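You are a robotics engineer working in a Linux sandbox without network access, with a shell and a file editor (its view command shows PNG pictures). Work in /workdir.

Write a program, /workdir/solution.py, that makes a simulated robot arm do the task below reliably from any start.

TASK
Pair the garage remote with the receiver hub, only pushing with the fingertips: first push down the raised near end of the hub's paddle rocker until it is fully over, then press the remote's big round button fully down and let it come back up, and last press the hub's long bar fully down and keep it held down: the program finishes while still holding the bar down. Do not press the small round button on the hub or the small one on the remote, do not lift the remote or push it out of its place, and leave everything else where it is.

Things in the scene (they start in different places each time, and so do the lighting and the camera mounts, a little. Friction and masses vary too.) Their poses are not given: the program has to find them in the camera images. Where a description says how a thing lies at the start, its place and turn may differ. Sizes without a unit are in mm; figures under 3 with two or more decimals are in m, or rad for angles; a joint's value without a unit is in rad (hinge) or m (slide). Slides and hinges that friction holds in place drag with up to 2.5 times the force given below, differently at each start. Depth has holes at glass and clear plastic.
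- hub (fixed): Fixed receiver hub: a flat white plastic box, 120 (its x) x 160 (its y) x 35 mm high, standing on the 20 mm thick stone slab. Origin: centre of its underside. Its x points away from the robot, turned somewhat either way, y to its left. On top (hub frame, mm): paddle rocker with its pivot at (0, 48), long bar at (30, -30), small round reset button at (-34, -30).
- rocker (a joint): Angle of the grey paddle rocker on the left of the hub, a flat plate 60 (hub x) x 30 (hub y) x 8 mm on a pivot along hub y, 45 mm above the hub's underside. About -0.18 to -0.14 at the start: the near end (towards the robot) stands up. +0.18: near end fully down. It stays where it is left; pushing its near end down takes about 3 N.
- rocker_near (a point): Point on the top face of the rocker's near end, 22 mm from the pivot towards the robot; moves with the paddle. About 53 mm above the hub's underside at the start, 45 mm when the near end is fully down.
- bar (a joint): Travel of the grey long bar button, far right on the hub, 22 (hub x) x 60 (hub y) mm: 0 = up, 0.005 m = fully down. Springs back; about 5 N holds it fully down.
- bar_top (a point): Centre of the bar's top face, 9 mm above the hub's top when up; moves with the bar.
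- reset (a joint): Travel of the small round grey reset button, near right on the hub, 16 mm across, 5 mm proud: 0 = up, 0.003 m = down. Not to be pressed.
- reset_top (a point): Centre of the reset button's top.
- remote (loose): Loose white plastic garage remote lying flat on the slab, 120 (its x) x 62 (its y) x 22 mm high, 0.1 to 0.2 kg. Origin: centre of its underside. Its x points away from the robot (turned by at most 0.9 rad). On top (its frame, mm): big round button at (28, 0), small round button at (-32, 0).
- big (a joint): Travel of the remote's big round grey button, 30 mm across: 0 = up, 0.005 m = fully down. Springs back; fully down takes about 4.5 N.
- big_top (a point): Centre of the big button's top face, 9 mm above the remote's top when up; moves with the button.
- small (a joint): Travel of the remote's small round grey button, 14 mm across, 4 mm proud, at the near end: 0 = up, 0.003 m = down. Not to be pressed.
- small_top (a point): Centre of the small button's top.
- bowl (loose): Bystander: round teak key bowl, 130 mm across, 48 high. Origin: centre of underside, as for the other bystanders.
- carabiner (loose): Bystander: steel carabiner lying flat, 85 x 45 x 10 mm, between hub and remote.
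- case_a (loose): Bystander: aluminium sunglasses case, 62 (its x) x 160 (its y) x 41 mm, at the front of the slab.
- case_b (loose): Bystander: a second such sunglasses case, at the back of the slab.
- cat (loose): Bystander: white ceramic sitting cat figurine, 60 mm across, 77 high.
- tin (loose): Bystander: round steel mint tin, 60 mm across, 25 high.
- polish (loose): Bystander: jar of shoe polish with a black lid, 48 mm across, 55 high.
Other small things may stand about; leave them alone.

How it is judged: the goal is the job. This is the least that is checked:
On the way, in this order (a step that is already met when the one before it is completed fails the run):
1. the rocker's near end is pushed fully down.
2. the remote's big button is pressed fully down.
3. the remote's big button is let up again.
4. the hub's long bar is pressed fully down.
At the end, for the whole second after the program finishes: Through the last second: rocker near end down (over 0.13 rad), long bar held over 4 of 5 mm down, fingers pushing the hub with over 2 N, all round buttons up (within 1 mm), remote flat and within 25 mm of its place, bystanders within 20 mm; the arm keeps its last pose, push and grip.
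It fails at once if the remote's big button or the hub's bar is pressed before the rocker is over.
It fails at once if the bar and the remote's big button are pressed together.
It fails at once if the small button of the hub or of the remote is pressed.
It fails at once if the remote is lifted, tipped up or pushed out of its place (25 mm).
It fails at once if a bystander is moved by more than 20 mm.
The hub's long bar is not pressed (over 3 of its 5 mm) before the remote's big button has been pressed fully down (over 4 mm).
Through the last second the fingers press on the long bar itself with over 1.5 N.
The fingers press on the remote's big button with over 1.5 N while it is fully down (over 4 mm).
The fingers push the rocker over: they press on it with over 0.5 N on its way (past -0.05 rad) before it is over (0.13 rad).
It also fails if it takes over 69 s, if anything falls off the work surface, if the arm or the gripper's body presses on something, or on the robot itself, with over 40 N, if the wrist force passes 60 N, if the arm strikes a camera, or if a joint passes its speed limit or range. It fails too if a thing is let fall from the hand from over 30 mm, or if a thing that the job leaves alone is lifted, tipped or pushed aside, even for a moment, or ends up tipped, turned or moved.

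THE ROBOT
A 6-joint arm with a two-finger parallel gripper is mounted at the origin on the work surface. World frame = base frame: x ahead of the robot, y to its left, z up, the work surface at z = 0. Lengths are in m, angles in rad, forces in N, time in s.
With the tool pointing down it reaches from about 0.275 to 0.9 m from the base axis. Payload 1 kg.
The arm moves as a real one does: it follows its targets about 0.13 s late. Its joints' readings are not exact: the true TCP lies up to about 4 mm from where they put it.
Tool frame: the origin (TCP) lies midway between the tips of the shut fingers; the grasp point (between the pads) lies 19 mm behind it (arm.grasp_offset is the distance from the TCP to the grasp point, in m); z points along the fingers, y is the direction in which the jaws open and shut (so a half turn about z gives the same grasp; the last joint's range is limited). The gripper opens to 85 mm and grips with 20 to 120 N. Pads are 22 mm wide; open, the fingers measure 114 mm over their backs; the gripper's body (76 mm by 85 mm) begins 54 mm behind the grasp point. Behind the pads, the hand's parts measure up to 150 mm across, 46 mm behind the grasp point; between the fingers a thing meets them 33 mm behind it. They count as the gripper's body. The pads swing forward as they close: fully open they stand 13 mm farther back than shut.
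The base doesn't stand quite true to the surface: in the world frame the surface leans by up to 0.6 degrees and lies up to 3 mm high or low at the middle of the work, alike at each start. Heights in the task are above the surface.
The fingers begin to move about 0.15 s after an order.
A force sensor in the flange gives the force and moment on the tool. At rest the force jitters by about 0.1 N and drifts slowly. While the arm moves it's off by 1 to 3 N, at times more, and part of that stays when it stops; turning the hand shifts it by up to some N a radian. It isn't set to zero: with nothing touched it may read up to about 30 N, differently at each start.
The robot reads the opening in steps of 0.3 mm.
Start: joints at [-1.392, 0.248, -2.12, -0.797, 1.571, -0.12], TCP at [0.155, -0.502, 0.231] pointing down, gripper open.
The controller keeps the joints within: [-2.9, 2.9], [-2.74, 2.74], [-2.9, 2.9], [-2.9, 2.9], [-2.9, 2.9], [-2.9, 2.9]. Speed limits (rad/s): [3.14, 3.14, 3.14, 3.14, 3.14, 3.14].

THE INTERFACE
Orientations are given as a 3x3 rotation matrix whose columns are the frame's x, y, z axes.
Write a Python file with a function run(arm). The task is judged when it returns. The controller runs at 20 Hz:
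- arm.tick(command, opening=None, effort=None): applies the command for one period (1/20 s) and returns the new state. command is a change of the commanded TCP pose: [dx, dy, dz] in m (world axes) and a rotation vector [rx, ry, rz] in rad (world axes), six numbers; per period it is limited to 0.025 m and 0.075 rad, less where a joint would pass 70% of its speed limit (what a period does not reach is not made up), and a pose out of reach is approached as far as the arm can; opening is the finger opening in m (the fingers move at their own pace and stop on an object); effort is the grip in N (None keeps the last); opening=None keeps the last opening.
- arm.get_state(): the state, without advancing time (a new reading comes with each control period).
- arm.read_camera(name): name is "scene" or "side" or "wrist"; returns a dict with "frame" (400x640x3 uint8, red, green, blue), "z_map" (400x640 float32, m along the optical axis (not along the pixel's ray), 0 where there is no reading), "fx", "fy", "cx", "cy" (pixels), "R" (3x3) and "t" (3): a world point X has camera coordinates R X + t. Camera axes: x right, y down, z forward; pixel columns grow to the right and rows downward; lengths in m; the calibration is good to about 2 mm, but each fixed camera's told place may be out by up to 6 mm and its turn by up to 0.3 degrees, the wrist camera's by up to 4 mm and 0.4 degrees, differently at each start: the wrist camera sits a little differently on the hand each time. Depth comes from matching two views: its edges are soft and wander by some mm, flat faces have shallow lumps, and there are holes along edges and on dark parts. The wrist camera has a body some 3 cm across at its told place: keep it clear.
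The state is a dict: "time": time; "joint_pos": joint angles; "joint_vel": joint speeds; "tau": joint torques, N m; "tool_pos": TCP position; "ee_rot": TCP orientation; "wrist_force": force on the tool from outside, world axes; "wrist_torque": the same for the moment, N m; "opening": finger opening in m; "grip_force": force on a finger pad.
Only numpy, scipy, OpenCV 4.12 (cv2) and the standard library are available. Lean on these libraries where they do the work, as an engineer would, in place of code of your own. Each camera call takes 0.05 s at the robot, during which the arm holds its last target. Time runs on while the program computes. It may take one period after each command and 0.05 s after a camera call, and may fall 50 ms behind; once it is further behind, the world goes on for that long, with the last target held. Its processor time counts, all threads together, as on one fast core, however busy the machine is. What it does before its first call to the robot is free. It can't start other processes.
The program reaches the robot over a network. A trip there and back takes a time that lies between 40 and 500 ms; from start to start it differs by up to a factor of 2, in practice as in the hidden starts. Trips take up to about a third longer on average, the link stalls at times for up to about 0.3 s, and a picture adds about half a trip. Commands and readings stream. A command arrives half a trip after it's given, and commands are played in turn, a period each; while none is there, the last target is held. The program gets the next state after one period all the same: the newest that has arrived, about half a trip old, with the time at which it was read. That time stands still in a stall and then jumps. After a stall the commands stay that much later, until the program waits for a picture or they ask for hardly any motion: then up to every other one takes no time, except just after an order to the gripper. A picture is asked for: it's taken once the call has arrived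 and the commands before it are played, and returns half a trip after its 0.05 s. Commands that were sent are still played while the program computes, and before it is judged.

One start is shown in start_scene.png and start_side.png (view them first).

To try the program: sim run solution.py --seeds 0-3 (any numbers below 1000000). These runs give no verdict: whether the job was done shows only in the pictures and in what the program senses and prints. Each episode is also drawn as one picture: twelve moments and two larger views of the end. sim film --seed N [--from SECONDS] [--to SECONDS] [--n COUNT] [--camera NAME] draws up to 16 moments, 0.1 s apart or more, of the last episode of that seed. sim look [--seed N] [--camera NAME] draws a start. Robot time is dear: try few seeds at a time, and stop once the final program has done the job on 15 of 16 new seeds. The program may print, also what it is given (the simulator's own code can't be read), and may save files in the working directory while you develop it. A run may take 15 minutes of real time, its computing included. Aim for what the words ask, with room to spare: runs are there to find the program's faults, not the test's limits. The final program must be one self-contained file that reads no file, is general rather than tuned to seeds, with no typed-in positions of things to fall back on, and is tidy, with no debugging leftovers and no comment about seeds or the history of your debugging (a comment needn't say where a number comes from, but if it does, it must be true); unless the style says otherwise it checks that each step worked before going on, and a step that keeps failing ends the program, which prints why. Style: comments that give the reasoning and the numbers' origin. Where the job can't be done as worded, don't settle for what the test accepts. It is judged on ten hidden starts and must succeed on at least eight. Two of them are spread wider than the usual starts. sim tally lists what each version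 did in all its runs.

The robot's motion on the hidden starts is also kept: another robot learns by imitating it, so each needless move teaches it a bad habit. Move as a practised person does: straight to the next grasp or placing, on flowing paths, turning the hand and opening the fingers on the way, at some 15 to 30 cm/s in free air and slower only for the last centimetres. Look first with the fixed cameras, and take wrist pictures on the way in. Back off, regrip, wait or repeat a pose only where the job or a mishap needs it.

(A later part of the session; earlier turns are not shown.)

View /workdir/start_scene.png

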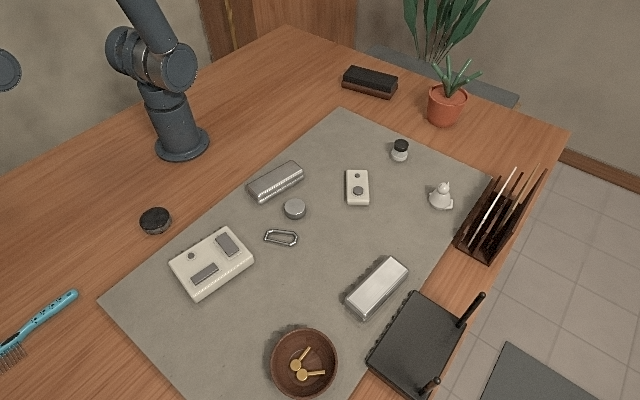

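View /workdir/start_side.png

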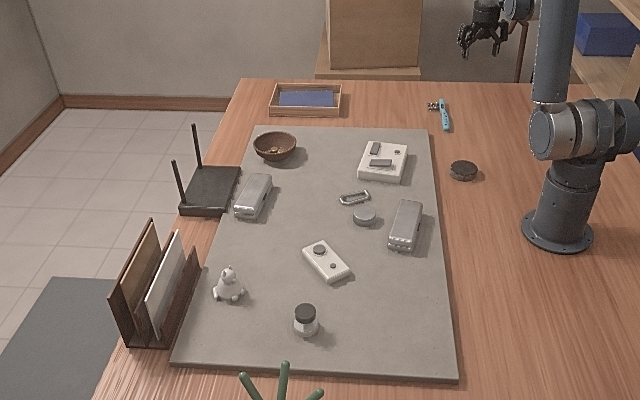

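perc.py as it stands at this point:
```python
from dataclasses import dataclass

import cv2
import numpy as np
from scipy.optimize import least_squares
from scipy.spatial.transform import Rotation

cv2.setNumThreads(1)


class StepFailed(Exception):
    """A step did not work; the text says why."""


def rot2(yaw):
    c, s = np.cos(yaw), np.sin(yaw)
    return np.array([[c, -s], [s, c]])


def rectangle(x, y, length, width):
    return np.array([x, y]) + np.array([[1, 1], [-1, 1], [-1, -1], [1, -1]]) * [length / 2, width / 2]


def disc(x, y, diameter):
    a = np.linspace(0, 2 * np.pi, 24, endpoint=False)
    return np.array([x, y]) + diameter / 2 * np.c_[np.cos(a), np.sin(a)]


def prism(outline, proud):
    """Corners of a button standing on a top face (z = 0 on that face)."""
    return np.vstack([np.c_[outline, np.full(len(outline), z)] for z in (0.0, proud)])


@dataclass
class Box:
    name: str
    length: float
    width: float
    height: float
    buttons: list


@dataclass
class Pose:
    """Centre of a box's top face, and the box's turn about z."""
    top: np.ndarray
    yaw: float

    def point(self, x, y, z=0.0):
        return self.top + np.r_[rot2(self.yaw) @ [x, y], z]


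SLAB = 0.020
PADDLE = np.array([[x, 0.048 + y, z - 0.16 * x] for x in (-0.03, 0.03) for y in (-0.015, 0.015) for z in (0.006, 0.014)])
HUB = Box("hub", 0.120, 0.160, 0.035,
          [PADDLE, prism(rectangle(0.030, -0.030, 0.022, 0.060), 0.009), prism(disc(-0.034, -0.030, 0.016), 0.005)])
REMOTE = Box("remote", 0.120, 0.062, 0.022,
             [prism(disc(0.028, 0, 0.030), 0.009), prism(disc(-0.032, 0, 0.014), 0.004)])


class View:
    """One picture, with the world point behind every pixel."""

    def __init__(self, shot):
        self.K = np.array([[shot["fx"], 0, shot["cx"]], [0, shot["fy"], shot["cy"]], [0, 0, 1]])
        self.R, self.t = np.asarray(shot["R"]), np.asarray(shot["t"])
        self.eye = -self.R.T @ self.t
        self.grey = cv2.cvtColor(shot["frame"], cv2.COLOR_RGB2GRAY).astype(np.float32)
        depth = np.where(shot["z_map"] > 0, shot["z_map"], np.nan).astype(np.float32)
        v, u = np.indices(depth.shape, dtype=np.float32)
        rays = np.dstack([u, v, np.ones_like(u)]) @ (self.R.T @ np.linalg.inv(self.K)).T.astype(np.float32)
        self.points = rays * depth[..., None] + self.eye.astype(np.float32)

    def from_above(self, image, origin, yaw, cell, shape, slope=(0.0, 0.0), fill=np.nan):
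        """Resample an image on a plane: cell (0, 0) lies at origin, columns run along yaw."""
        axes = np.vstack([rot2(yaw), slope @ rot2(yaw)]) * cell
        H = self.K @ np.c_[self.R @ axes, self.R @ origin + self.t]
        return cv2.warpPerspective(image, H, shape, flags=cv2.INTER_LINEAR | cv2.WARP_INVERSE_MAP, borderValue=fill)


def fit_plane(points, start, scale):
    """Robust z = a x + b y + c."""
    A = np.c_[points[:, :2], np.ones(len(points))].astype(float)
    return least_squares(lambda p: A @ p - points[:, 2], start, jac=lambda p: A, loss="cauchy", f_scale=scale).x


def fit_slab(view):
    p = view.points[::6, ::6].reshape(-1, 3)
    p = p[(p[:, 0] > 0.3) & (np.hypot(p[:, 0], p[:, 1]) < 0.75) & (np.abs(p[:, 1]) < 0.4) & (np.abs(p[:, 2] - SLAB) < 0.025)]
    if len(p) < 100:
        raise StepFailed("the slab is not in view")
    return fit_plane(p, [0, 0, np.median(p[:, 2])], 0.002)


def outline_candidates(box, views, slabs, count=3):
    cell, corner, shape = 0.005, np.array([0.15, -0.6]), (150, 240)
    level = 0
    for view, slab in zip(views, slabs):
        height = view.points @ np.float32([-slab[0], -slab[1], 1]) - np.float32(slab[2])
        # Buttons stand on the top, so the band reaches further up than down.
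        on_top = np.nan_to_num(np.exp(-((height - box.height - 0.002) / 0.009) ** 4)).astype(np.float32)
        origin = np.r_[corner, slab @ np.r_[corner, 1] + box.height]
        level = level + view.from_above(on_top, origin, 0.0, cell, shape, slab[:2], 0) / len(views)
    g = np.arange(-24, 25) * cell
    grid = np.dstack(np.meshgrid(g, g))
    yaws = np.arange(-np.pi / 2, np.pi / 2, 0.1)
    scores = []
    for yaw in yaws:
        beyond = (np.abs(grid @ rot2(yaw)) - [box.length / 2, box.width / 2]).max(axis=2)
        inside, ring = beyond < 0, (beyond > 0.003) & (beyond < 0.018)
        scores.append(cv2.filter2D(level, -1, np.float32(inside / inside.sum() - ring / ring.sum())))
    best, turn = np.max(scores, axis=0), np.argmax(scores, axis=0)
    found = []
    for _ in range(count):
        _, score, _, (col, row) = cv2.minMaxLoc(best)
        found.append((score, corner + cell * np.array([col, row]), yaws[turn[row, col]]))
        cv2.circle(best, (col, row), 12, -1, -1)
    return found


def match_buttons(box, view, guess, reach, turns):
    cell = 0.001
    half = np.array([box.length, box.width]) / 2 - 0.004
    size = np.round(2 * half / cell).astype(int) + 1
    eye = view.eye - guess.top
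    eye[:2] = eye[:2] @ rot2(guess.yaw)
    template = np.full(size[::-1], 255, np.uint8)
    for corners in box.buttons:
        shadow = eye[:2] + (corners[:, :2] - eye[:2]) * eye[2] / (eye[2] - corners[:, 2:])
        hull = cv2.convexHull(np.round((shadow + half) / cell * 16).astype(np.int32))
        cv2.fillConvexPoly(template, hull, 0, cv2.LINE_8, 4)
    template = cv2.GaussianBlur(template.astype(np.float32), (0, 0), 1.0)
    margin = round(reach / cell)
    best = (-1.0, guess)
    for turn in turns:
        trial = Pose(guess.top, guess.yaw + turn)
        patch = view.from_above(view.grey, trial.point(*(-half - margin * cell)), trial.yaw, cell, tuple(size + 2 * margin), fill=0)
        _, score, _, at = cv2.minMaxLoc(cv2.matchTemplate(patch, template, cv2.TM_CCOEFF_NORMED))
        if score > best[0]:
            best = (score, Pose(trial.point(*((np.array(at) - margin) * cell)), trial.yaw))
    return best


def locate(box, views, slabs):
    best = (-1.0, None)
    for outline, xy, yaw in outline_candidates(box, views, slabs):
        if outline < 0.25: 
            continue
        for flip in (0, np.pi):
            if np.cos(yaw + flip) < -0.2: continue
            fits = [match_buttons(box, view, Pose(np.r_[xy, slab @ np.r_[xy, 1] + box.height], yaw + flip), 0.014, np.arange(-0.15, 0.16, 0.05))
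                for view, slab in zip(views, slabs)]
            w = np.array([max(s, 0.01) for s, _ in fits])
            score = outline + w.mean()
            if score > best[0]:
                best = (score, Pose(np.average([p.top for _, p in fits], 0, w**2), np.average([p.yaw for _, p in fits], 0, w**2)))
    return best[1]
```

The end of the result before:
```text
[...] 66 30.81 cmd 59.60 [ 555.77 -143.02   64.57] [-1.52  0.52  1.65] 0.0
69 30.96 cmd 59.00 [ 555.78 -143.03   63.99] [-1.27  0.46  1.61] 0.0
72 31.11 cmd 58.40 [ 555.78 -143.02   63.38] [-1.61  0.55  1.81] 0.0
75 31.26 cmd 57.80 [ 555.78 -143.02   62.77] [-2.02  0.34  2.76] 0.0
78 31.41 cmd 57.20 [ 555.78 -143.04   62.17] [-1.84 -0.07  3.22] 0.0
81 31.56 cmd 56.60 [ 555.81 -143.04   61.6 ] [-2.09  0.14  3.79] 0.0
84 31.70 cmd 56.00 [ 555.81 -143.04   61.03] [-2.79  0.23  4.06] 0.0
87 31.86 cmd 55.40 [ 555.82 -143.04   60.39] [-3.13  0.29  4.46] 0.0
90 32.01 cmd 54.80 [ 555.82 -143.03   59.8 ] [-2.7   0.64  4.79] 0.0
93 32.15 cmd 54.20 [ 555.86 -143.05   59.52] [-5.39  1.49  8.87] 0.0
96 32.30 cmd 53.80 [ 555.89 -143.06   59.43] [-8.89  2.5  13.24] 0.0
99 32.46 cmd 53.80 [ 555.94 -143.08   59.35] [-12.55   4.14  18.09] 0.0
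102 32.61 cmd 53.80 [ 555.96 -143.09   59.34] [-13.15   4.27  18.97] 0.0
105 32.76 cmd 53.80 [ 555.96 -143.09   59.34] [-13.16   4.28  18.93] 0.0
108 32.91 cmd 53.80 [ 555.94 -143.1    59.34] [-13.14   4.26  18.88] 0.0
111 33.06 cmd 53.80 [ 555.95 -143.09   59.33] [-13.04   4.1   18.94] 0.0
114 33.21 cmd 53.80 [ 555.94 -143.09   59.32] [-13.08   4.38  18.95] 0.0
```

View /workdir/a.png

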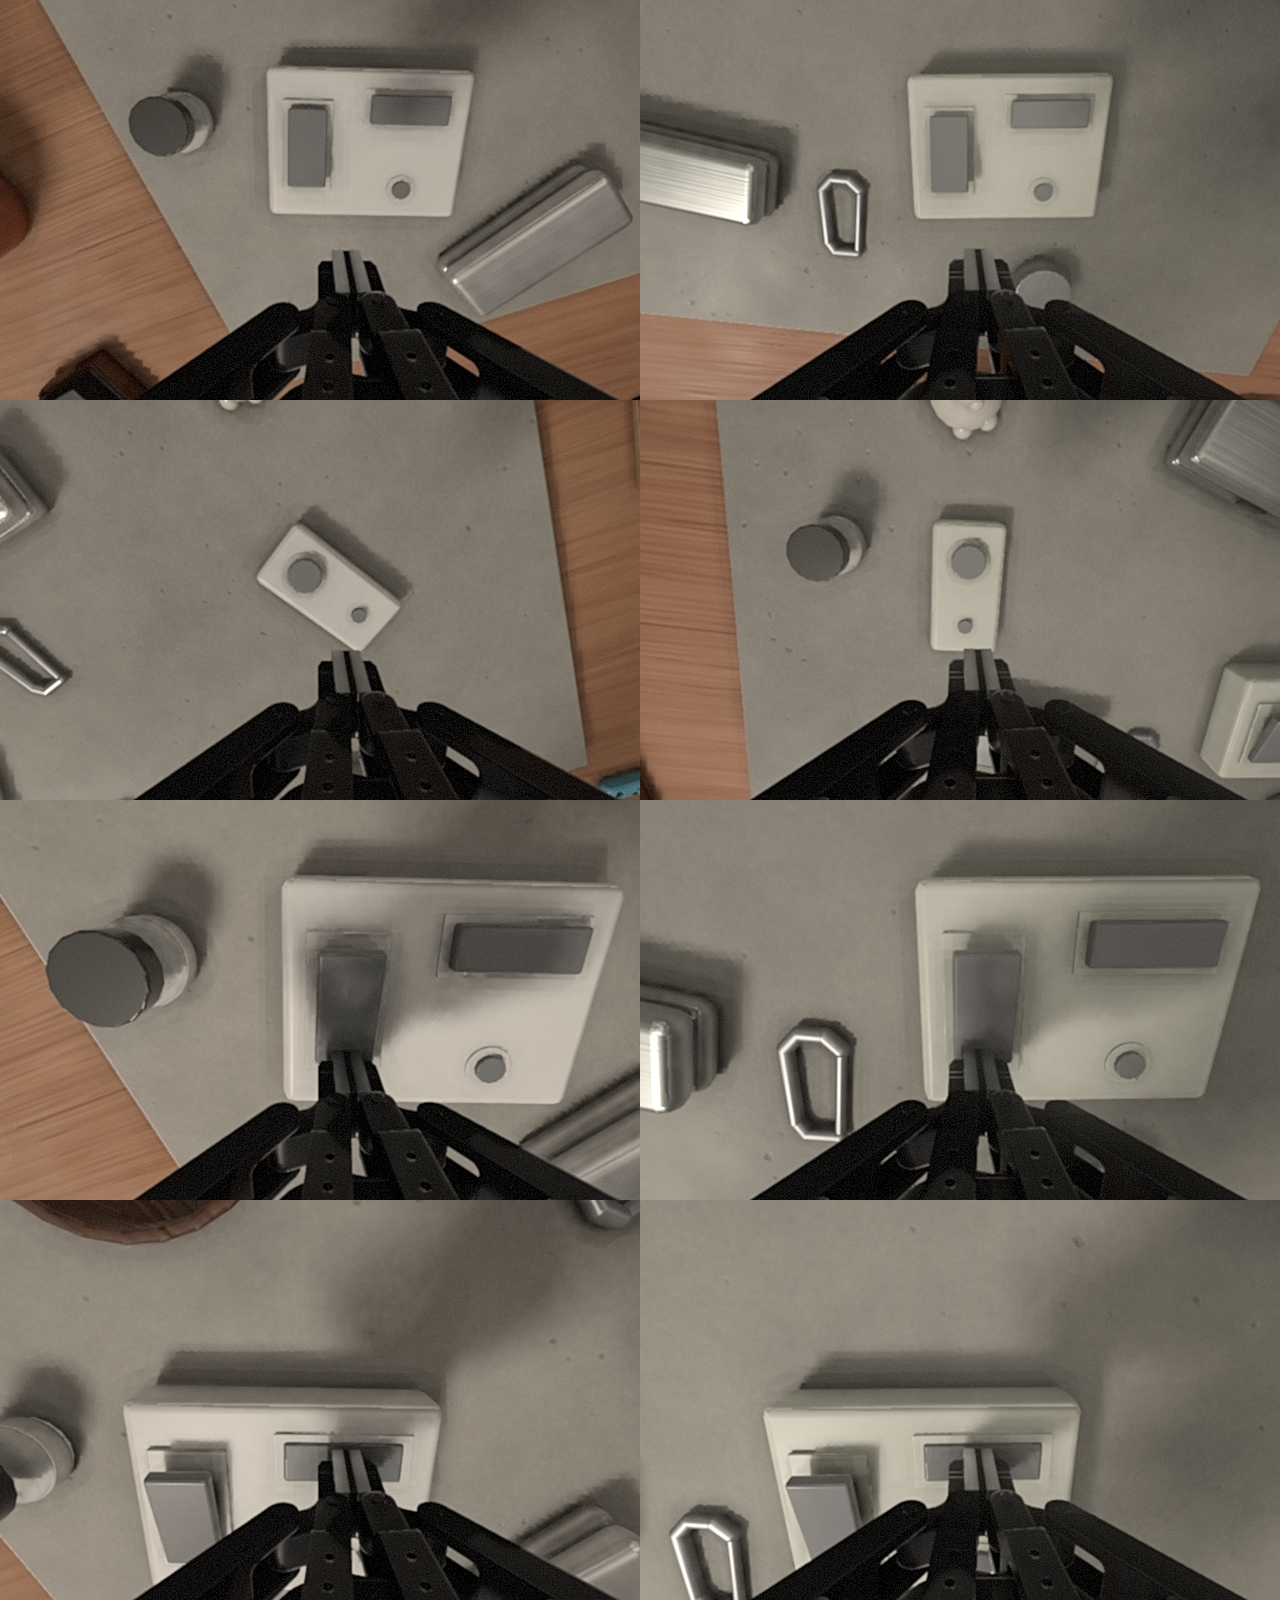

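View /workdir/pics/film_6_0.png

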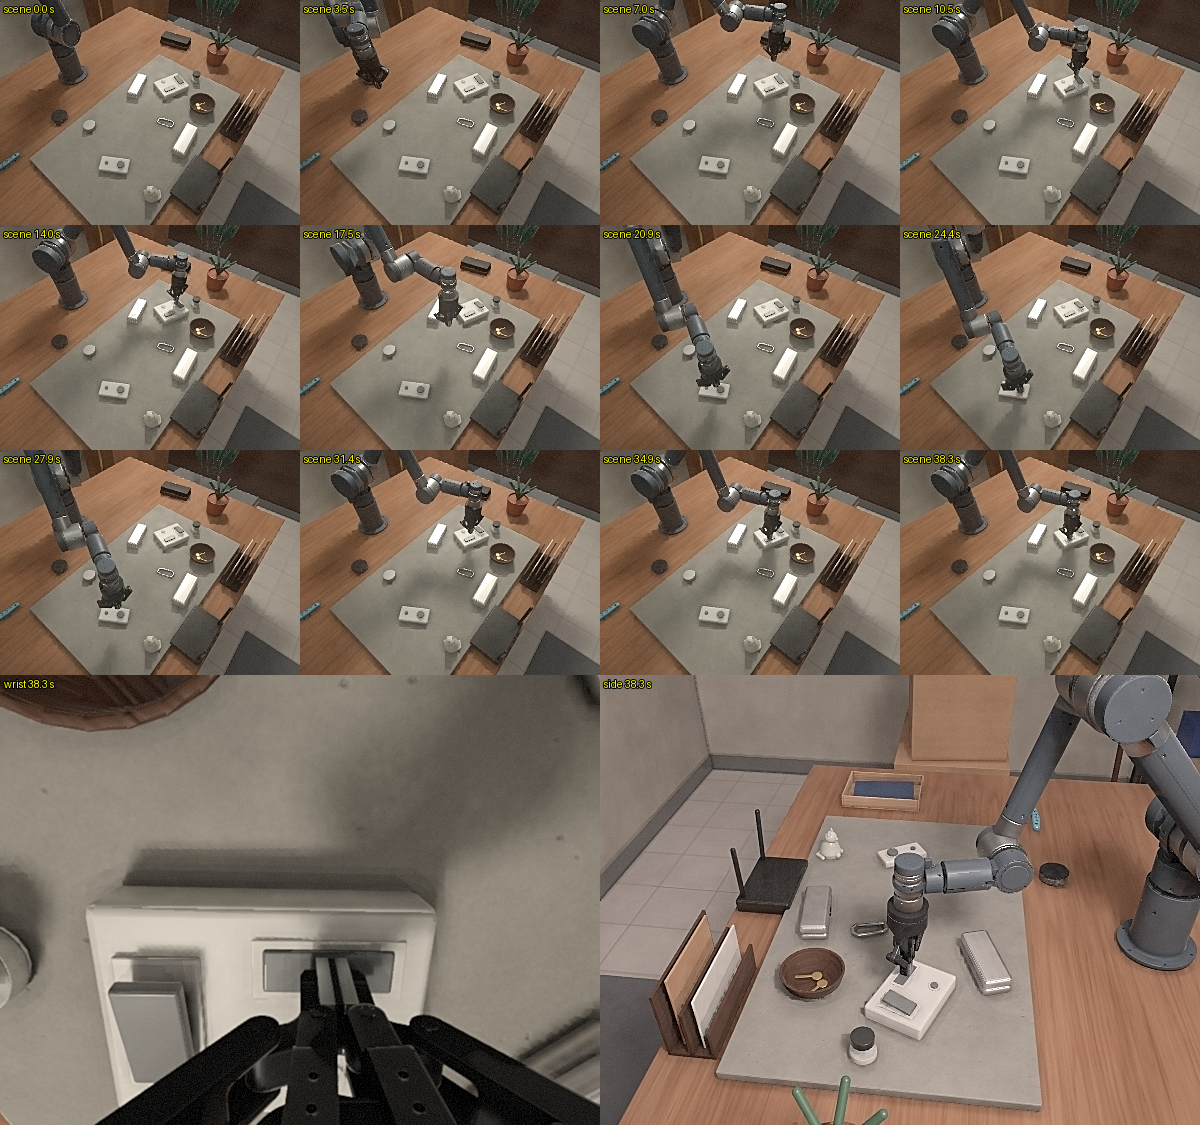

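```bash
cd /workdir; cat > t3.py <<'E'
from perc import *
import pickle,glob
np.set_printoptions(precision=2,suppress=True,linewidth=150)
for f,px in zip(sorted(glob.glob('data/exp*')),[(346,250),(338,249)]):
    log,sh=pickle.load(open(f,'rb'))
    for t,p,s in log[:8]: print(round(s['time'],2),p*1e3,s['tool_pos']*1e3,s['ee_rot'][:,2]*1e3)
    v=View(sh['hub']);s=sh['hub_s'];R=s['ee_rot']
    e=R.T@(v.eye-s['tool_pos']);d=R.T@v.R.T@np.linalg.inv(v.K)@[*px,1]
    print('eye',e*1e3,'tip',(e-d*e[2]/d[2])*1e3, 'depth pts',(v.points[px[1]+5:px[1]+40:8,px[0]-8]-s['tool_pos'])@R*1e3)
    g=Pose(*sh['hub_g']);sc,g=match_buttons(HUB,v,g,.02,np.arange(-.1,.11,.025))
    for k in('hub','bar_p'):
        v=View(sh[k]);p=v.points.reshape(-1,3);l=(p[:,:2]-g.top[:2])@rot2(g.yaw)
        m=(np.abs(l-[0,.048])<[.02,.008]).all(1)&(np.abs(p[:,2]-g.top[2]-.014)<.015)
        print(k,m.sum(),np.polyfit(l[m,0],p[m,2]-g.top[2],1)*[1,1e3])
    print([ (round(s['time'],2),(s['wrist_force']-log[0][2]['wrist_force']).round(1).tolist()) for t,p,s in log[:150:6]])
v=View(sh['rem']);h=cv2.applyColorMap(np.clip(np.nan_to_num(v.points[...,2]-.035)/0.025*255,0,255).astype('u1'),cv2.COLORMAP_TURBO)
v=View(sh['hub']);h2=cv2.applyColorMap(np.clip(np.nan_to_num(v.points[...,2]-.05)/0.025*255,0,255).astype('u1'),cv2.COLORMAP_TURBO)
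cv2.imwrite('a.png',np.hstack([h,h2]))
E
python3 t3.py
```

View /workdir/a.png

```text
0.84 [ 153.89 -497.06  227.35] [ 153.79 -497.27  227.36] [  -2.2    12.58 -999.92]
0.89 [ 154.17 -496.41  227.3 ] [ 153.79 -497.29  227.37] [  -2.21   12.52 -999.92]
0.94 [ 154.64 -495.33  227.21] [ 153.8  -497.28  227.36] [  -2.21   12.55 -999.92]
0.99 [ 155.29 -493.84  227.1 ] [ 153.81 -497.29  227.37] [  -2.18   12.52 -999.92]
1.05 [ 156.11 -491.93  226.95] [ 153.81 -497.28  227.38] [  -2.18   12.54 -999.92]
1.09 [ 157.11 -489.63  226.77] [ 153.78 -497.24  227.49] [  -2.19   12.38 -999.92]
1.15 [ 158.27 -486.93  226.57] [ 153.83 -497.42  228.14] [  -1.88   10.9  -999.94]
1.2 [ 159.61 -483.85  226.33] [ 154.06 -497.81  229.08] [  -1.49    7.75 -999.97]
eye [  81.24  -12.61 -141.85] tip [6.23 1.64 0.  ] depth pts [[  8.52  -2.93  -9.23]
 [  9.54  -3.52 -18.26]
 [  9.3   -3.89 -24.39]
 [  8.58  -4.18 -29.27]
 [  8.35  -4.5  -34.49]]
hub 1135 [-0.14 14.12]
bar_p 1888 [ 0.18 15.5 ]
[(0.84, [0.0, 0.0, 0.0]), (1.15, [0.2, 0.2, -0.4]), (1.44, [-0.3, -0.4, -0.2]), (1.74, [0.1, 0.4, -0.0]), (2.04, [-0.1, 0.4, -0.5]), (2.34, [-0.6, 0.8, -0.5]), (2.65, [-1.1, 0.1, -0.2]), (2.95, [-1.4, 0.3, 0.6]), (3.24, [-1.8, -0.3, 0.3]), (3.54, [-2.0, -0.4, -1.4]), (3.84, [-2.7, 0.1, 0.2]), (4.14, [-3.5, -1.4, -0.6]), (4.44, [-3.7, -0.9, -0.2]), (4.74, [-3.9, -1.3, 0.1]), (5.04, [-4.4, -1.3, -0.5]), (5.35, [-4.5, -0.6, 0.9]), (5.65, [-5.5, -0.9, 0.4]), (5.95, [-4.1, -1.1, -0.0]), (6.53, [-5.0, -1.1, -0.4]), (6.83, [-5.2, -0.9, -0.2]), (7.41, [-5.2, -1.1, -0.2]), (7.71, [-5.4, -0.3, 0.8]), (8.01, [-5.3, -1.3, -0.7]), (8.31, [-5.3, -1.1, 0.7]), (8.61, [-5.1, -1.2, -0.1])]
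0.78 [ 154.05 -496.97  227.31] [ 153.79 -497.27  227.35] [  -2.21   12.59 -999.92]
0.82 [ 154.77 -496.06  227.17] [ 153.79 -497.28  227.36] [  -2.22   12.56 -999.92]
0.88 [ 155.96 -494.58  226.96] [ 153.79 -497.28  227.35] [  -2.2    12.57 -999.92]
0.93 [ 157.6  -492.54  226.66] [ 153.79 -497.29  227.37] [  -2.2    12.55 -999.92]
0.97 [ 159.66 -489.95  226.29] [ 153.8  -497.26  227.42] [  -2.18   12.48 -999.92]
1.02 [ 162.15 -486.85  225.84] [ 153.8  -497.28  227.73] [  -2.25   11.88 -999.93]
1.07 [ 165.03 -483.25  225.31] [ 154.52 -497.5   228.57] [  -1.81    9.   -999.96]
1.12 [ 168.3  -479.16  224.72] [ 156.   -497.02  229.41] [  -1.13    5.54 -999.98]
eye [  81.23  -12.63 -141.81] tip [ 6.76 -2.36  0.  ] depth pts [[  9.25  -6.71  -9.64]
 [  9.58  -7.02 -17.48]
 [  9.8   -7.29 -24.44]
 [  9.58  -7.5  -30.11]
 [  9.91  -7.74 -36.14]]
hub 1111 [-0.16 12.57]
bar_p 1621 [ 0.17 13.11]
[(0.78, [0.0, 0.0, 0.0]), (1.07, [-0.4, 0.0, 0.3]), (1.38, [0.5, 0.4, 0.9]), (1.68, [-0.5, 0.8, 0.4]), (1.98, [0.8, 1.3, 0.6]), (2.27, [2.1, 1.3, 1.1]), (2.58, [1.5, 3.7, 0.2]), (2.88, [1.6, 3.9, 0.3]), (3.17, [1.8, 3.2, 0.4]), (3.48, [2.1, 4.7, 0.4]), (3.77, [1.5, 5.3, 0.1]), (4.31, [1.1, 4.8, 0.0]), (4.61, [1.0, 4.9, -0.1]), (5.15, [1.0, 4.9, 0.5]), (5.45, [1.7, 4.2, 1.5]), (5.75, [1.7, 6.4, -0.4]), (6.05, [1.4, 4.8, 0.8]), (6.34, [0.6, 5.2, 0.3]), (6.65, [0.9, 5.1, 0.3]), (6.95, [1.3, 5.4, 0.5]), (7.25, [1.1, 4.8, 0.5]), (7.54, [0.8, 4.8, 0.7]), (7.85, [1.2, 5.0, 0.9]), (8.15, [1.6, 4.8, 1.2]), (8.45, [1.4, 5.0, 0.6])]
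```

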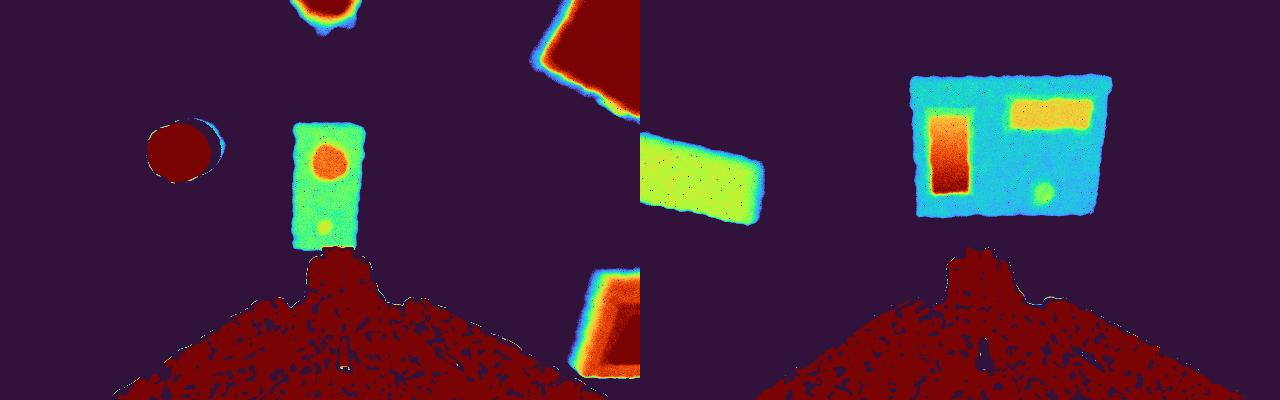

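```bash
cd /workdir; cat > solution.py <<'E'
"""Pair the garage remote with the receiver hub, pushing with the shut fingertips.

The fixed cameras find hub and remote, a wrist picture on the way in sharpens
each, and three vertical pushes follow: rocker, big button, long bar (held).
Every push ends on a hard stop, and the force and height of that stop tell
whether it worked. Units are m, rad, N and s.
"""
from collections import deque
from dataclasses import dataclass

import cv2
import numpy as np
from scipy.interpolate import BSpline
from scipy.optimize import least_squares
from scipy.spatial.transform import Rotation

cv2.setNumThreads(1)  # processor time of all threads counts as robot time

UP = np.array([0.0, 0.0, 1.0])
TRIES = 3


class StepFailed(Exception):
    """A step did not work; the text says why."""


# ---------------------------------------------------------------- the things
# Sizes are from the task description. Each box's frame is put at the centre
# of its top face, because that is what the cameras see.

def rot2(yaw):
    c, s = np.cos(yaw), np.sin(yaw)
    return np.array([[c, -s], [s, c]])


def rectangle(x, y, length, width):
    return np.array([[1, 1], [-1, 1], [-1, -1], [1, -1]]) * [length / 2, width / 2] + [x, y]


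def disc(x, y, diameter):
    a = np.linspace(0, 2 * np.pi, 24, endpoint=False)
    return diameter / 2 * np.c_[np.cos(a), np.sin(a)] + [x, y]


def prism(outline, bottom, top, tilt=0.0):
    """Corners of a button; tilt is the rise of its faces per unit of x."""
    return np.vstack([np.c_[outline, z + tilt * outline[:, 0]] for z in (bottom, top)])


@dataclass
class Box:
    """A white box with grey buttons, each given by its corners."""
    name: str
    size: tuple
    height: float
    buttons: list


@dataclass
class Pose:
    """Centre of a box's top face, and the box's turn about z."""
    top: np.ndarray
    yaw: float

    def point(self, x, y, z=0.0):
        return self.top + np.r_[rot2(self.yaw) @ [x, y], z]

    def local(self, points):
        offset = np.atleast_2d(points) - self.top
        return np.c_[offset[:, :2] @ rot2(self.yaw), offset[:, 2]]


@dataclass
class Key:
    """Something to push down."""
    name: str
    stop: tuple    # the fingertips in the box's frame when it is fully down
    travel: float  # from first touch to the stop
    force: float   # a load that only the hard stop can bear


SLAB_HEIGHT = 0.020
PADDLE_Y = 0.048
BIG_X = 0.028
HUB = Box("hub", (0.120, 0.160), 0.035, [
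    prism(rectangle(0, PADDLE_Y, 0.060, 0.030), 0.006, 0.014, tilt=-0.16),
    prism(rectangle(0.030, -0.030, 0.022, 0.060), 0, 0.009),
    prism(disc(-0.034, -0.030, 0.016), 0, 0.005)])
REMOTE = Box("remote", (0.120, 0.062), 0.022, [
    prism(disc(BIG_X, 0, 0.030), 0, 0.009),
    prism(disc(-0.032, 0, 0.014), 0, 0.004)])
# From straight above the big button the fingers hide the remote's near end,
# so the wrist camera fits only the far end, centred on that button.
REMOTE_END = Box("remote's big button", (0.064, 0.062), 0.022, [prism(disc(0, 0, 0.030), 0, 0.009)])

# The fingertips (about 13 mm wide in the wrist pictures) aim 24 mm from the
# pivot: a camera error of 5 mm then neither misses the paddle's end at 30 mm
# nor loses much leverage. Friction is up to 2.5 x 3 N at 22 mm, so up to 13 N
# if the tips' inner edge comes as close as 13 mm.
ROCKER = Key("rocker", (-0.024, PADDLE_Y, 0.010), 0.009, 14.0)
# Both buttons stand 9 mm proud and travel 5 mm. Their springs give at most
# 5 N, and the force reading may be 3 N off after a move.
BIG = Key("big button", (0.0, 0.0, 0.004), 0.005, 8.0)
BAR = Key("long bar", (0.030, -0.030, 0.004), 0.005, 8.5)
ROCKER_OVER = 0.13


# ---------------------------------------------------------------- seeing

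class View:
    """One picture, with the world point behind every pixel (NaN in depth holes)."""

    def __init__(self, shot):
        self.K = np.array([[shot["fx"], 0, shot["cx"]], [0, shot["fy"], shot["cy"]], [0, 0, 1]])
        self.R, self.t = np.asarray(shot["R"]), np.asarray(shot["t"])
        self.eye = -self.R.T @ self.t
        self.grey = cv2.cvtColor(shot["frame"], cv2.COLOR_RGB2GRAY).astype(np.float32)
        depth = np.where(shot["z_map"] > 0, shot["z_map"], np.nan).astype(np.float32)
        v, u = np.indices(depth.shape, dtype=np.float32)
        rays = np.dstack([u, v, np.ones_like(u)]) @ np.float32(np.linalg.inv(self.K).T @ self.R)
        self.points = rays * depth[..., None] + np.float32(self.eye)

    def sparse_points(self, step):
        points = self.points[::step, ::step].reshape(-1, 3)
        return points[np.isfinite(points[:, 2])].astype(float)

    def from_above(self, image, origin, yaw, cell, shape, slope=(0.0, 0.0)):
        """Resample an image on a plane: cell (0, 0) lies at origin, x runs along yaw."""
        axes = np.vstack([rot2(yaw), slope @ rot2(yaw)]) * cell
        homography = self.K @ np.c_[self.R @ axes, self.R @ origin + self.t]
        return cv2.warpPerspective(image, homography, shape, flags=cv2.INTER_LINEAR | cv2.WARP_INVERSE_MAP)


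def fit_slab(view):
    """The slab's top, z = a x + b y + c, as this camera has it. Measuring
    heights from it cancels the camera's own height and tilt errors."""
    p = view.sparse_points(6)
    # In front of the robot, most of what lies at about that height is slab.
    p = p[(p[:, 0] > 0.3) & (p[:, 0] < 0.75) & (np.abs(p[:, 1]) < 0.4) & (np.abs(p[:, 2] - SLAB_HEIGHT) < 0.025)]
    if len(p) < 100:
        raise StepFailed("a fixed camera does not see the slab")
    A = np.c_[p[:, :2], np.ones(len(p))]
    return least_squares(lambda plane: A @ plane - p[:, 2], [0, 0, np.median(p[:, 2])],
                         jac=lambda plane: A.copy(), loss="cauchy", f_scale=0.002).x


def outline_candidates(box, views, slabs, count=3):
    """The best places (score, xy, yaw) for a plateau of the box's size and height."""
    cell, corner, shape = 0.005, np.array([0.15, -0.6]), (150, 240)  # the reach ahead of the robot
    plateau = 0
    for view, slab in zip(views, slabs):
        height = view.points @ np.float32([-slab[0], -slab[1], 1]) - np.float32(slab[2])
        # The band is shifted up by 2 mm to take in the buttons.
        in_band = np.nan_to_num(np.exp(-np.square(np.square((height - box.height - 0.002) / 0.009))))
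        origin = np.r_[corner, slab @ np.r_[corner, 1] + box.height]
        plateau = plateau + view.from_above(in_band, origin, 0.0, cell, shape, slab[:2]) / len(views)

    # Score: how much of the footprint is at that height, less a ring around it.
    ticks = np.arange(-24, 25) * cell
    grid = np.dstack(np.meshgrid(ticks, ticks))
    yaws = np.arange(-np.pi / 2, np.pi / 2, 0.1)  # both boxes point away from the robot
    scores = []
    for yaw in yaws:
        beyond = (np.abs(grid @ rot2(yaw)) - np.divide(box.size, 2)).max(axis=2)
        inside, ring = beyond < 0, (beyond > 0.003) & (beyond < 0.018)
        scores.append(cv2.filter2D(plateau, -1, np.float32(inside / inside.sum() - ring / ring.sum())))
    best, turn = np.max(scores, axis=0), np.argmax(scores, axis=0)
    found = []
    for _ in range(count):
        _, score, _, (col, row) = cv2.minMaxLoc(best)
        found.append((score, corner + cell * np.array([col, row]), yaws[turn[row, col]]))
        cv2.circle(best, (col, row), 12, -1, -1)  # the next one lies at least 6 cm away
    return found


def match_buttons(box, view, guess, reach, turns):
    """Fit the pattern of grey buttons on the white top near a guess; returns
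    (correlation, pose). The grey picture has sharp edges where depth has not,
    and normalised correlation does not care how bright the light is."""
    cell = 0.001
    half = np.divide(box.size, 2) - 0.004  # leave out the rounded rim
    size = np.round(2 * half / cell).astype(int) + 1
    eye = guess.local(view.eye)[0]
    template = np.full(size[::-1], 255, np.uint8)
    for corners in box.buttons:
        # The part of the top face that this button hides from the camera.
        hidden = eye[:2] + (corners[:, :2] - eye[:2]) * eye[2] / (eye[2] - corners[:, 2:])
        hull = cv2.convexHull(np.round((hidden + half) / cell * 16).astype(np.int32))
        cv2.fillConvexPoly(template, hull, 0, shift=4)
    template = cv2.GaussianBlur(np.float32(template), (0, 0), 1.0)

    margin = round(reach / cell)
    fits = []
    for turn in turns:
        trial = Pose(guess.top, guess.yaw + turn)
        origin = trial.point(*(-half - margin * cell))
        patch = view.from_above(view.grey, origin, trial.yaw, cell, tuple(size + 2 * margin))
        _, score, _, at = cv2.minMaxLoc(cv2.matchTemplate(patch, template, cv2.TM_CCOEFF_NORMED))
        fits.append((score, Pose(trial.point(*((np.array(at) - margin) * cell)), trial.yaw)))
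    return max(fits, key=lambda fit: fit[0])


def locate(box, views, slabs):
    """Find a box in the fixed cameras' pictures by its outline and its buttons."""
    found = []
    for outline, xy, yaw in outline_candidates(box, views, slabs):
        # The cameras may be some 10 mm out each, so each gets its own fit.
        fits = [match_buttons(box, view, Pose(np.r_[xy, slab @ np.r_[xy, 1] + box.height], yaw),
                              0.016, np.linspace(-0.15, 0.15, 7))
                for view, slab in zip(views, slabs)]
        match = np.clip([score for score, _ in fits], 0.01, None)
        pose = Pose(np.average([p.top for _, p in fits], axis=0, weights=match ** 2),
                    np.average([p.yaw for _, p in fits], weights=match ** 2))
        found.append((outline + match.mean(), pose))
    score, pose = max(found, key=lambda item: item[0])
    if score < 1.05:  # in trials the true box scored about 1.5, anything else 1.0 at most
        raise StepFailed(f"the {box.name} was not found (best score {score:.2f})")
    return pose


def level_with_top(box, points, pose):
    """The pose with its height taken from depth on the bare top face."""
    p = pose.local(points)
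    bare = (np.abs(p[:, :2]) < np.divide(box.size, 2) - 0.006).all(axis=1) & (np.abs(p[:, 2]) < 0.014)
    for corners in box.buttons:  # depth is blurred for some mm around a button
        low, high = corners[:, :2].min(axis=0) - 0.005, corners[:, :2].max(axis=0) + 0.005
        bare &= ~((p[:, :2] > low) & (p[:, :2] < high)).all(axis=1)
    if bare.sum() < 30:
        raise StepFailed(f"the wrist camera has no depth at the {box.name}")
    return Pose(pose.point(0, 0, np.median(p[bare, 2])), pose.yaw)


def refine(box, view, guess, turns):
    """Sharpen a pose in a wrist picture: a wide search, then a narrow one at the right height."""
    points, pose = view.sparse_points(2), guess
    for reach, angles in ((0.020, turns), (0.004, turns / 4)):
        score, pose = match_buttons(box, view, pose, reach, angles)
        pose = level_with_top(box, points, pose)
    if score < 0.55:  # a true match gave 0.8 and more in trials
        raise StepFailed(f"the wrist camera does not recognise the {box.name} (match {score:.2f})")
    return pose


def rocker_angle(view, hub):
    """The slope of the paddle's top face in a wrist picture."""
    p = hub.local(view.sparse_points(1))
    p = p[(np.abs(p - [0, PADDLE_Y, 0.014]) < [0.020, 0.008, 0.012]).all(axis=1)]
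    if len(p) < 100:
        raise StepFailed("the wrist camera has no depth on the rocker")
    return np.arctan(np.polyfit(p[:, 0], p[:, 2], 1)[0])


# ---------------------------------------------------------------- moving

PERIOD = 0.05
# The controller's target at the start, from the robot's description. Commands
# add to it, and the first reading lies 6 mm off it, so that cannot serve.
START = np.array([0.155, -0.502, 0.231])
FREE_SPEED = 0.28
ACCELERATION = 0.7
TURN_SPEED = 1.0     # rad/s, under the controller's 1.5, which would drop the excess
TOUCH_SPEED = 0.03   # onto a key and through most of its travel
CREEP_SPEED = 0.004  # the last mm before a hard stop
# Against a stop the arm measured 11 to 17 N/mm, and force readings come a
# round trip late. With the target only this far below the last height read,
# a stop is met with about 25 N at most, however late the readings are.
MAX_LEAD = 0.0015
# Fingertips this far above a box leave it in the wrist camera's view, and
# clear the tallest bystander (the 77 mm cat) by 40 mm or more.
LOOK_HEIGHT = 0.095
MIN_RADIUS = 0.36    # well outside the 0.275 m inner limit of the reach


def route(start, goal, height=None, land=False):
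    """Control points of a smooth path. With a height it rises to that first,
    and with land it also comes down vertically onto the goal."""
    a, b = start.copy(), goal.copy()
    if height is not None:
        a[2] = height
    if land:
        b[2] = a[2]
    span = np.linalg.norm((b - a)[:2])
    points = [start, a, b, goal]
    if span > 0.05:
        share = min(0.12 / span, 1 / 3)  # keeps each bend within 6 cm of its end
        between = [a + share * (b - a), b - share * (b - a)]
        nearest = a + np.clip(-a[:2] @ (b - a)[:2] / span ** 2, 0, 1) * (b - a)
        radius = np.linalg.norm(nearest[:2])
        if radius < MIN_RADIUS and min(np.linalg.norm(nearest - a), np.linalg.norm(nearest - b)) > 0.15:
            between.insert(1, nearest * [MIN_RADIUS / radius, MIN_RADIUS / radius, 1])
        points[2:2] = between
    points = np.array(points)
    return points[np.r_[True, np.linalg.norm(np.diff(points, axis=0), axis=1) > 1e-4]]


def timed_path(points, turn, end_speed):
    """One (position, share of the way) per period along the spline of these
    control points, slowed for bends, for the hand's turn and at both ends."""
    degree = min(2, len(points) - 1)
    knots = np.r_[[0] * degree, np.linspace(0, 1, len(points) - degree + 1), [1] * degree]
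    spline = BSpline(knots, points, degree)
    u = np.linspace(0, 1, 300)
    s = np.r_[0, np.cumsum(np.linalg.norm(np.diff(spline(u), axis=0), axis=1))]
    d1, d2 = spline(u, 1), spline(u, 2)
    curvature = np.linalg.norm(np.cross(d1, d2), axis=1) / np.linalg.norm(d1, axis=1) ** 3
    top_speed = min(FREE_SPEED, TURN_SPEED * s[-1] / max(turn, 1e-6))
    limit = np.minimum(top_speed ** 2, ACCELERATION / np.maximum(curvature, 1e-6))
    limit[0], limit[-1] = 0.0, end_speed ** 2
    # The squared speed changes by at most 2 a ds away from every limit.
    speed = np.sqrt((limit + 2 * ACCELERATION * np.abs(s[:, None] - s)).min(axis=1))
    t = np.r_[0, np.cumsum(2 * np.diff(s) / (speed[1:] + speed[:-1]))]
    times = np.linspace(0, t[-1], int(np.ceil(t[-1] / PERIOD)) + 1)[1:]
    return zip(spline(np.interp(times, t, u)), np.interp(times, t, s) / s[-1])


def pointing_down(yaw):
    """Fingers down, tool x (the wrist camera's side) along yaw."""
    return Rotation.from_euler("xz", [np.pi, yaw])


class Hand:
    """The shut fingertips: keeps the commanded pose and the newest state."""

    def __init__(self, arm):
        self.arm = arm
        self.state = arm.get_state()
        self.position = START.copy()
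        x_axis = np.asarray(self.state["ee_rot"])[:, 0]
        self.yaw = np.arctan2(x_axis[1], x_axis[0])
        self.recent = deque([self.state], maxlen=40)

    @property
    def height(self):
        return self.state["tool_pos"][2]

    def step(self, position, yaw):
        self.state = self.arm.tick(np.r_[position - self.position, 0, 0, yaw - self.yaw], opening=0.0, effort=40.0)
        self.position, self.yaw = position, yaw
        self.recent.append(self.state)

    def sink(self, speed):
        self.step(self.position - speed * PERIOD * UP, self.yaw)

    def move(self, points, yaw=None, end_speed=0.0):
        if len(points) < 2:
            return
        first = self.yaw
        turn = 0.0 if yaw is None else yaw - first
        for position, share in timed_path(points, abs(turn), end_speed):
            self.step(position, first + share * turn)

    def free_force(self, above):
        """The sensor's reading with nothing touched: it shifts with every
        move, so it is taken from the last states above this height."""
        free = [state for state in self.recent if state["tool_pos"][2] > above] or [self.recent[0]]
        return np.median([state["wrist_force"] for state in free[-5:]], axis=0)


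# ---------------------------------------------------------------- the job

class Pairing:
    def __init__(self, arm):
        self.arm = arm
        self.hand = Hand(arm)
        views = [View(arm.read_camera(name)) for name in ("scene", "side")]
        slabs = [fit_slab(view) for view in views]
        self.hub = locate(HUB, views, slabs)
        remote = locate(REMOTE, views, slabs)
        self.remote_end = Pose(remote.point(BIG_X, 0), remote.yaw)
        # Felt minus seen height of each stop reached so far. It comes mostly from
        # the wrist camera's mount, so the first push calibrates the later ones.
        self.height_errors = []

    def way_to(self, goal, land=False):
        """A path that lifts off first if the fingers are down among the things."""
        clear = self.hub.top[2] + LOOK_HEIGHT - 0.01
        low = self.hand.position[2] < clear - 0.02
        return route(self.hand.position, goal, clear if low else None, land)

    def look(self, pose, key):
        """Go above a key and take a wrist picture. The hand keeps the hub's
        turn throughout: the jaws then lie along the bar and across the paddle."""
        self.hand.move(self.way_to(pose.point(*key.stop[:2], LOOK_HEIGHT)), self.hub.yaw)
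        return View(self.arm.read_camera("wrist"))

    def look_at_hub(self):
        view = self.look(self.hub, ROCKER)
        self.hub = refine(HUB, view, self.hub, np.linspace(-0.1, 0.1, 5))
        return view

    def push(self, pose, key):
        """Push a key down onto its stop. Returns how far it gave way under
        load, and the force reading of the free hand."""
        hand = self.hand
        seen = pose.point(*key.stop)
        # The wrist camera may be 4 mm out; after one stop has been felt, the
        # next was found within about 1 mm of where it was expected.
        doubt, error = (0.0015, np.mean(self.height_errors)) if self.height_errors else (0.004, 0.0)
        stop = seen[2] + error
        untouched = stop + key.travel + doubt
        slack = doubt + 0.002
        hand.move(self.way_to(np.r_[seen[:2], untouched + 0.003], land=True), end_speed=TOUCH_SPEED)

        first_touch = untouched
        for _ in range(round(8.0 / PERIOD)):
            zero = hand.free_force(untouched)
            load = hand.state["wrist_force"] - zero
            if load[2] > key.force:
                break
            if np.linalg.norm(load) < 1.5:  # under the lightest drag of the rocker
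                first_touch = hand.height
            if hand.height < stop - slack:
                raise StepFailed(f"the fingers met no stop on the {key.name}")
            to_doubt = hand.position[2] - stop - doubt
            if to_doubt > 0:
                hand.sink(np.clip(to_doubt / (2 * PERIOD), CREEP_SPEED, TOUCH_SPEED))
            elif hand.height - hand.position[2] < MAX_LEAD:
                hand.sink(CREEP_SPEED)
            else:
                hand.sink(CREEP_SPEED / 5)  # not quite still: a stretched arm needs more lead for the force
        else:
            raise StepFailed(f"the push on the {key.name} did not reach {key.force} N")
        if hand.height > stop + slack:
            raise StepFailed(f"the {key.name} stopped {1000 * (hand.height - stop):.1f} mm too high")
        self.height_errors.append(hand.height - seen[2])
        return first_touch - hand.height, zero

    def flip_rocker(self, again):
        view = self.look_at_hub()
        if again and rocker_angle(view, self.hub) > ROCKER_OVER:
            return
        travel, _ = self.push(self.hub, ROCKER)
        if travel < 0.005:  # the whole swing measured about 8 mm; a jammed paddle gives little
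            self.height_errors.clear()
            raise StepFailed(f"the rocker was felt to move only {1000 * travel:.1f} mm")

    def press_big_button(self, again):
        """The button springs back as the next move lifts the fingers off it."""
        view = self.look(self.remote_end, BIG)
        self.remote_end = refine(REMOTE_END, view, self.remote_end, np.zeros(1))
        self.push(self.remote_end, BIG)

    def hold_bar(self, again):
        """The hub is fixed, so the picture taken for the rocker still holds."""
        if again:
            self.look_at_hub()
        _, zero = self.push(self.hub, BAR)
        # See the load stand for longer than a round trip before finishing.
        hand, since = self.hand, self.hand.state["time"]
        for _ in range(round(3.0 / PERIOD)):
            firm = hand.state["wrist_force"][2] - zero[2] > BAR.force
            if not firm:
                since = hand.state["time"]
            elif hand.state["time"] - since > 0.6:
                return
            hand.sink(0.0 if firm else CREEP_SPEED / 5)
        raise StepFailed("the load on the long bar did not hold")

    def lift_off(self):
        clear = self.hub.top[2] + LOOK_HEIGHT
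        if self.hand.position[2] < clear:
            self.hand.move(route(self.hand.position, np.r_[self.hand.position[:2], clear]))


def attempt(step):
    """Run a step, telling it whether it is a repeat; give up after TRIES failures."""
    for count in range(1, TRIES + 1):
        try:
            return step(count > 1)
        except StepFailed as reason:
            print(f"Try {count} of {TRIES} failed: {reason}.")
            if count == TRIES:
                raise


def run(arm):
    job = None
    try:
        job = attempt(lambda again: Pairing(arm))
        for step in (job.flip_rocker, job.press_big_button, job.hold_bar):
            attempt(step)
        print("Paired: rocker over, big button pressed and let up, long bar held down.")
    except StepFailed as reason:
        print(f"Giving up: {reason}.")
        if job is not None:
            job.lift_off()
E
python3 - <<'E'
import re
s=open('/workdir/solution.py').read()
a=s.index('def pointing_down'); b=s.index('class Hand')
s=s[:a]+s[b:]
s=s.replace('from scipy.spatial.transform import Rotation\n','')
open('/workdir/solution.py','w').write(s)
E
cat > devtail.py <<'E'

# ---- development logging only
import pickle, os
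_run=run
def run(arm):
    log=[];shots=[];ev=[]
    class A:
        def get_state(s): return arm.get_state()
        def read_camera(s,n):
            c=arm.read_camera(n); shots.append((n,c)); return c
        def tick(s,c,**k):
            st=arm.tick(c,**k); log.append((np.array(c),st)); return st
    op=Pairing.push
    def push(self,pose,key):
        i=len(log); r=op(self,pose,key)
        ev.append((key.name,i,len(log),r[1],pose.top,pose.yaw))
        print('%s t=%.1f travel %.1f err %.2f top %s yaw %.2f'%(key.name,log[-1][1]['time'],r[0]*1e3,self.height_errors[-1]*1e3,pose.top.round(3),pose.yaw)); return r
    Pairing.push=push
    g=globals(); orf=g['refine']; om=g['match_buttons']; last=[0]
    def mb(*a):
        r=om(*a); last[0]=r[0]; return r
    def rf(box,view,guess,turns):
        p=orf(box,view,guess,turns); print('  refine',box.name,'%.2f'%last[0],((p.top-guess.top)*1e3).round(1),round(p.yaw-guess.yaw,3)); return p
    g['refine']=rf; g['match_buttons']=mb
    keep=[]; oi=Pairing.__init__
    def init(self,a): oi(self,a); keep.append(self)
    Pairing.__init__=init
    _run(A())
    for n,i,j,z,_,_ in ev: print('  peak',n,max((l[1]['wrist_force'][2]-z[2]) for l in log[j-5:j+14]).round(1),end='')
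    if ev: print('  end load',(log[-1][1]['wrist_force']-ev[-1][3]).round(1))
    v=View(arm.read_camera('wrist')); shots.append(('end',v.grey))
    try: print('  rocker angle at end %.3f'%rocker_angle(v,keep[0].hub))
    except Exception as e: print(e)
    vs=[View(arm.read_camera(n)) for n in('scene','side')]; v0=[View(c) for n,c in shots[:2]]
    for a,b in zip(v0,vs):
        sl=fit_slab(a); p=keep[0].remote_end; p=Pose(p.point(-BIG_X,0),p.yaw); p.top[2]=sl@np.r_[p.top[:2],1]+.022
        r=[om(REMOTE,x,p,.02,np.linspace(-.1,.1,9)) for x in(a,b)]
        print('  remote shift',((r[1][1].top-r[0][1].top)*1e3).round(1)[:2],'%.2f'%r[1][0],end='')
    print()
    pickle.dump((log,shots,ev),open('/workdir/data/run%d.pkl'%os.getpid(),'wb'))
E
cat solution.py devtail.py > dev.py; sim run dev.py --seeds 0-2
```

```text
seed 0: ran (21.89 s, 0.23 s of it while the program computed)
  peaks (forces smoothed over 0.04 s; joint_speed as a share of its limit): {'wrist_N': 26.81, 'joint_speed': 0.25}
  printed:
      refine hub 0.85 [ 2.3 -2.1 -0.2] -0.025
    rocker t=9.2 travel 8.3 err 0.09 top [0.527 0.256 0.056] yaw -0.40
      refine remote's big button 0.89 [-0.2 -3.6  1.7] 0.0
    big button t=15.0 travel 4.6 err -0.42 top [ 0.622 -0.243  0.044] yaw 0.53
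    long bar t=19.1 travel 5.3 err 0.03 top [0.527 0.256 0.056] yaw -0.40
    Paired: rocker over, big button pressed and let up, long bar held down.
      peak rocker 15.2  peak big button 10.5  peak long bar 15.2  end load [-12.   -5.8  15.1]
      rocker angle at end 0.178
      remote shift [-2.3 -0.1] 0.89  remote shift [-1.7  0.3] 0.57
seed 1: ran (18.99 s, 0.23 s of it while the program computed)
  peaks (forces smoothed over 0.04 s; joint_speed as a share of its limit): {'wrist_N': 29.41, 'joint_speed': 0.22}
  printed:
      refine hub 0.82 [-2.6 -3.4 -1.3] 0.0
    rocker t=7.9 travel 9.0 err -1.49 top [ 0.522 -0.116  0.057] yaw 0.13
      refine remote's big button 0.88 [ 1.1 -0.9 -0.1] 0.0
    big button t=12.7 travel 4.9 err -1.58 top [0.647 0.244 0.045] yaw 0.08
    long bar t=16.3 travel 5.7 err -1.16 top [ 0.522 -0.116  0.057] yaw 0.13
    Paired: rocker over, big button pressed and let up, long bar held down.
      peak rocker 15.2  peak big button 10.8  peak long bar 16.1  end load [-10.3   4.5  16.1]
      rocker angle at end 0.175
      remote shift [-4.  -0.3] 0.90  remote shift [-2.7 -1.1] 0.91
seed 2: ran (20.57 s, 0.23 s of it while the program computed)
  peaks (forces smoothed over 0.04 s; joint_speed as a share of its limit): {'wrist_N': 19.52, 'joint_speed': 0.25}
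  printed:
      refine hub 0.87 [-6.7 -9.1 -2.4] -0.013
    rocker t=7.4 travel 4.3 err 0.02 top [0.504 0.258 0.055] yaw 0.14
    Try 1 of 3 failed: the rocker was felt to move only 4.3 mm.
      refine hub 0.86 [0. 0. 0.] -0.013
      refine remote's big button 0.90 [ -7.8 -14.1  -0.6] 0.0
    big button t=13.7 travel 4.6 err 0.15 top [ 0.523 -0.186  0.042] yaw -1.02
    long bar t=17.7 travel 5.3 err 0.35 top [0.504 0.258 0.055] yaw 0.13
    Paired: rocker over, big button pressed and let up, long bar held down.
      peak rocker 15.9  peak big button 10.4  peak long bar 15.0  end load [-11.3  -4.3  15. ]
      rocker angle at end 0.178
      remote shift [0. 0.] 0.92  remote shift [-6.1  6.2] 0.10
seed 0 drawn, picture: /workdir/pics/film_9_0.png
seed 1 drawn, picture: /workdir/pics/film_9_1.png
seed 2 drawn, picture: /workdir/pics/film_9_2.png
3 run
```

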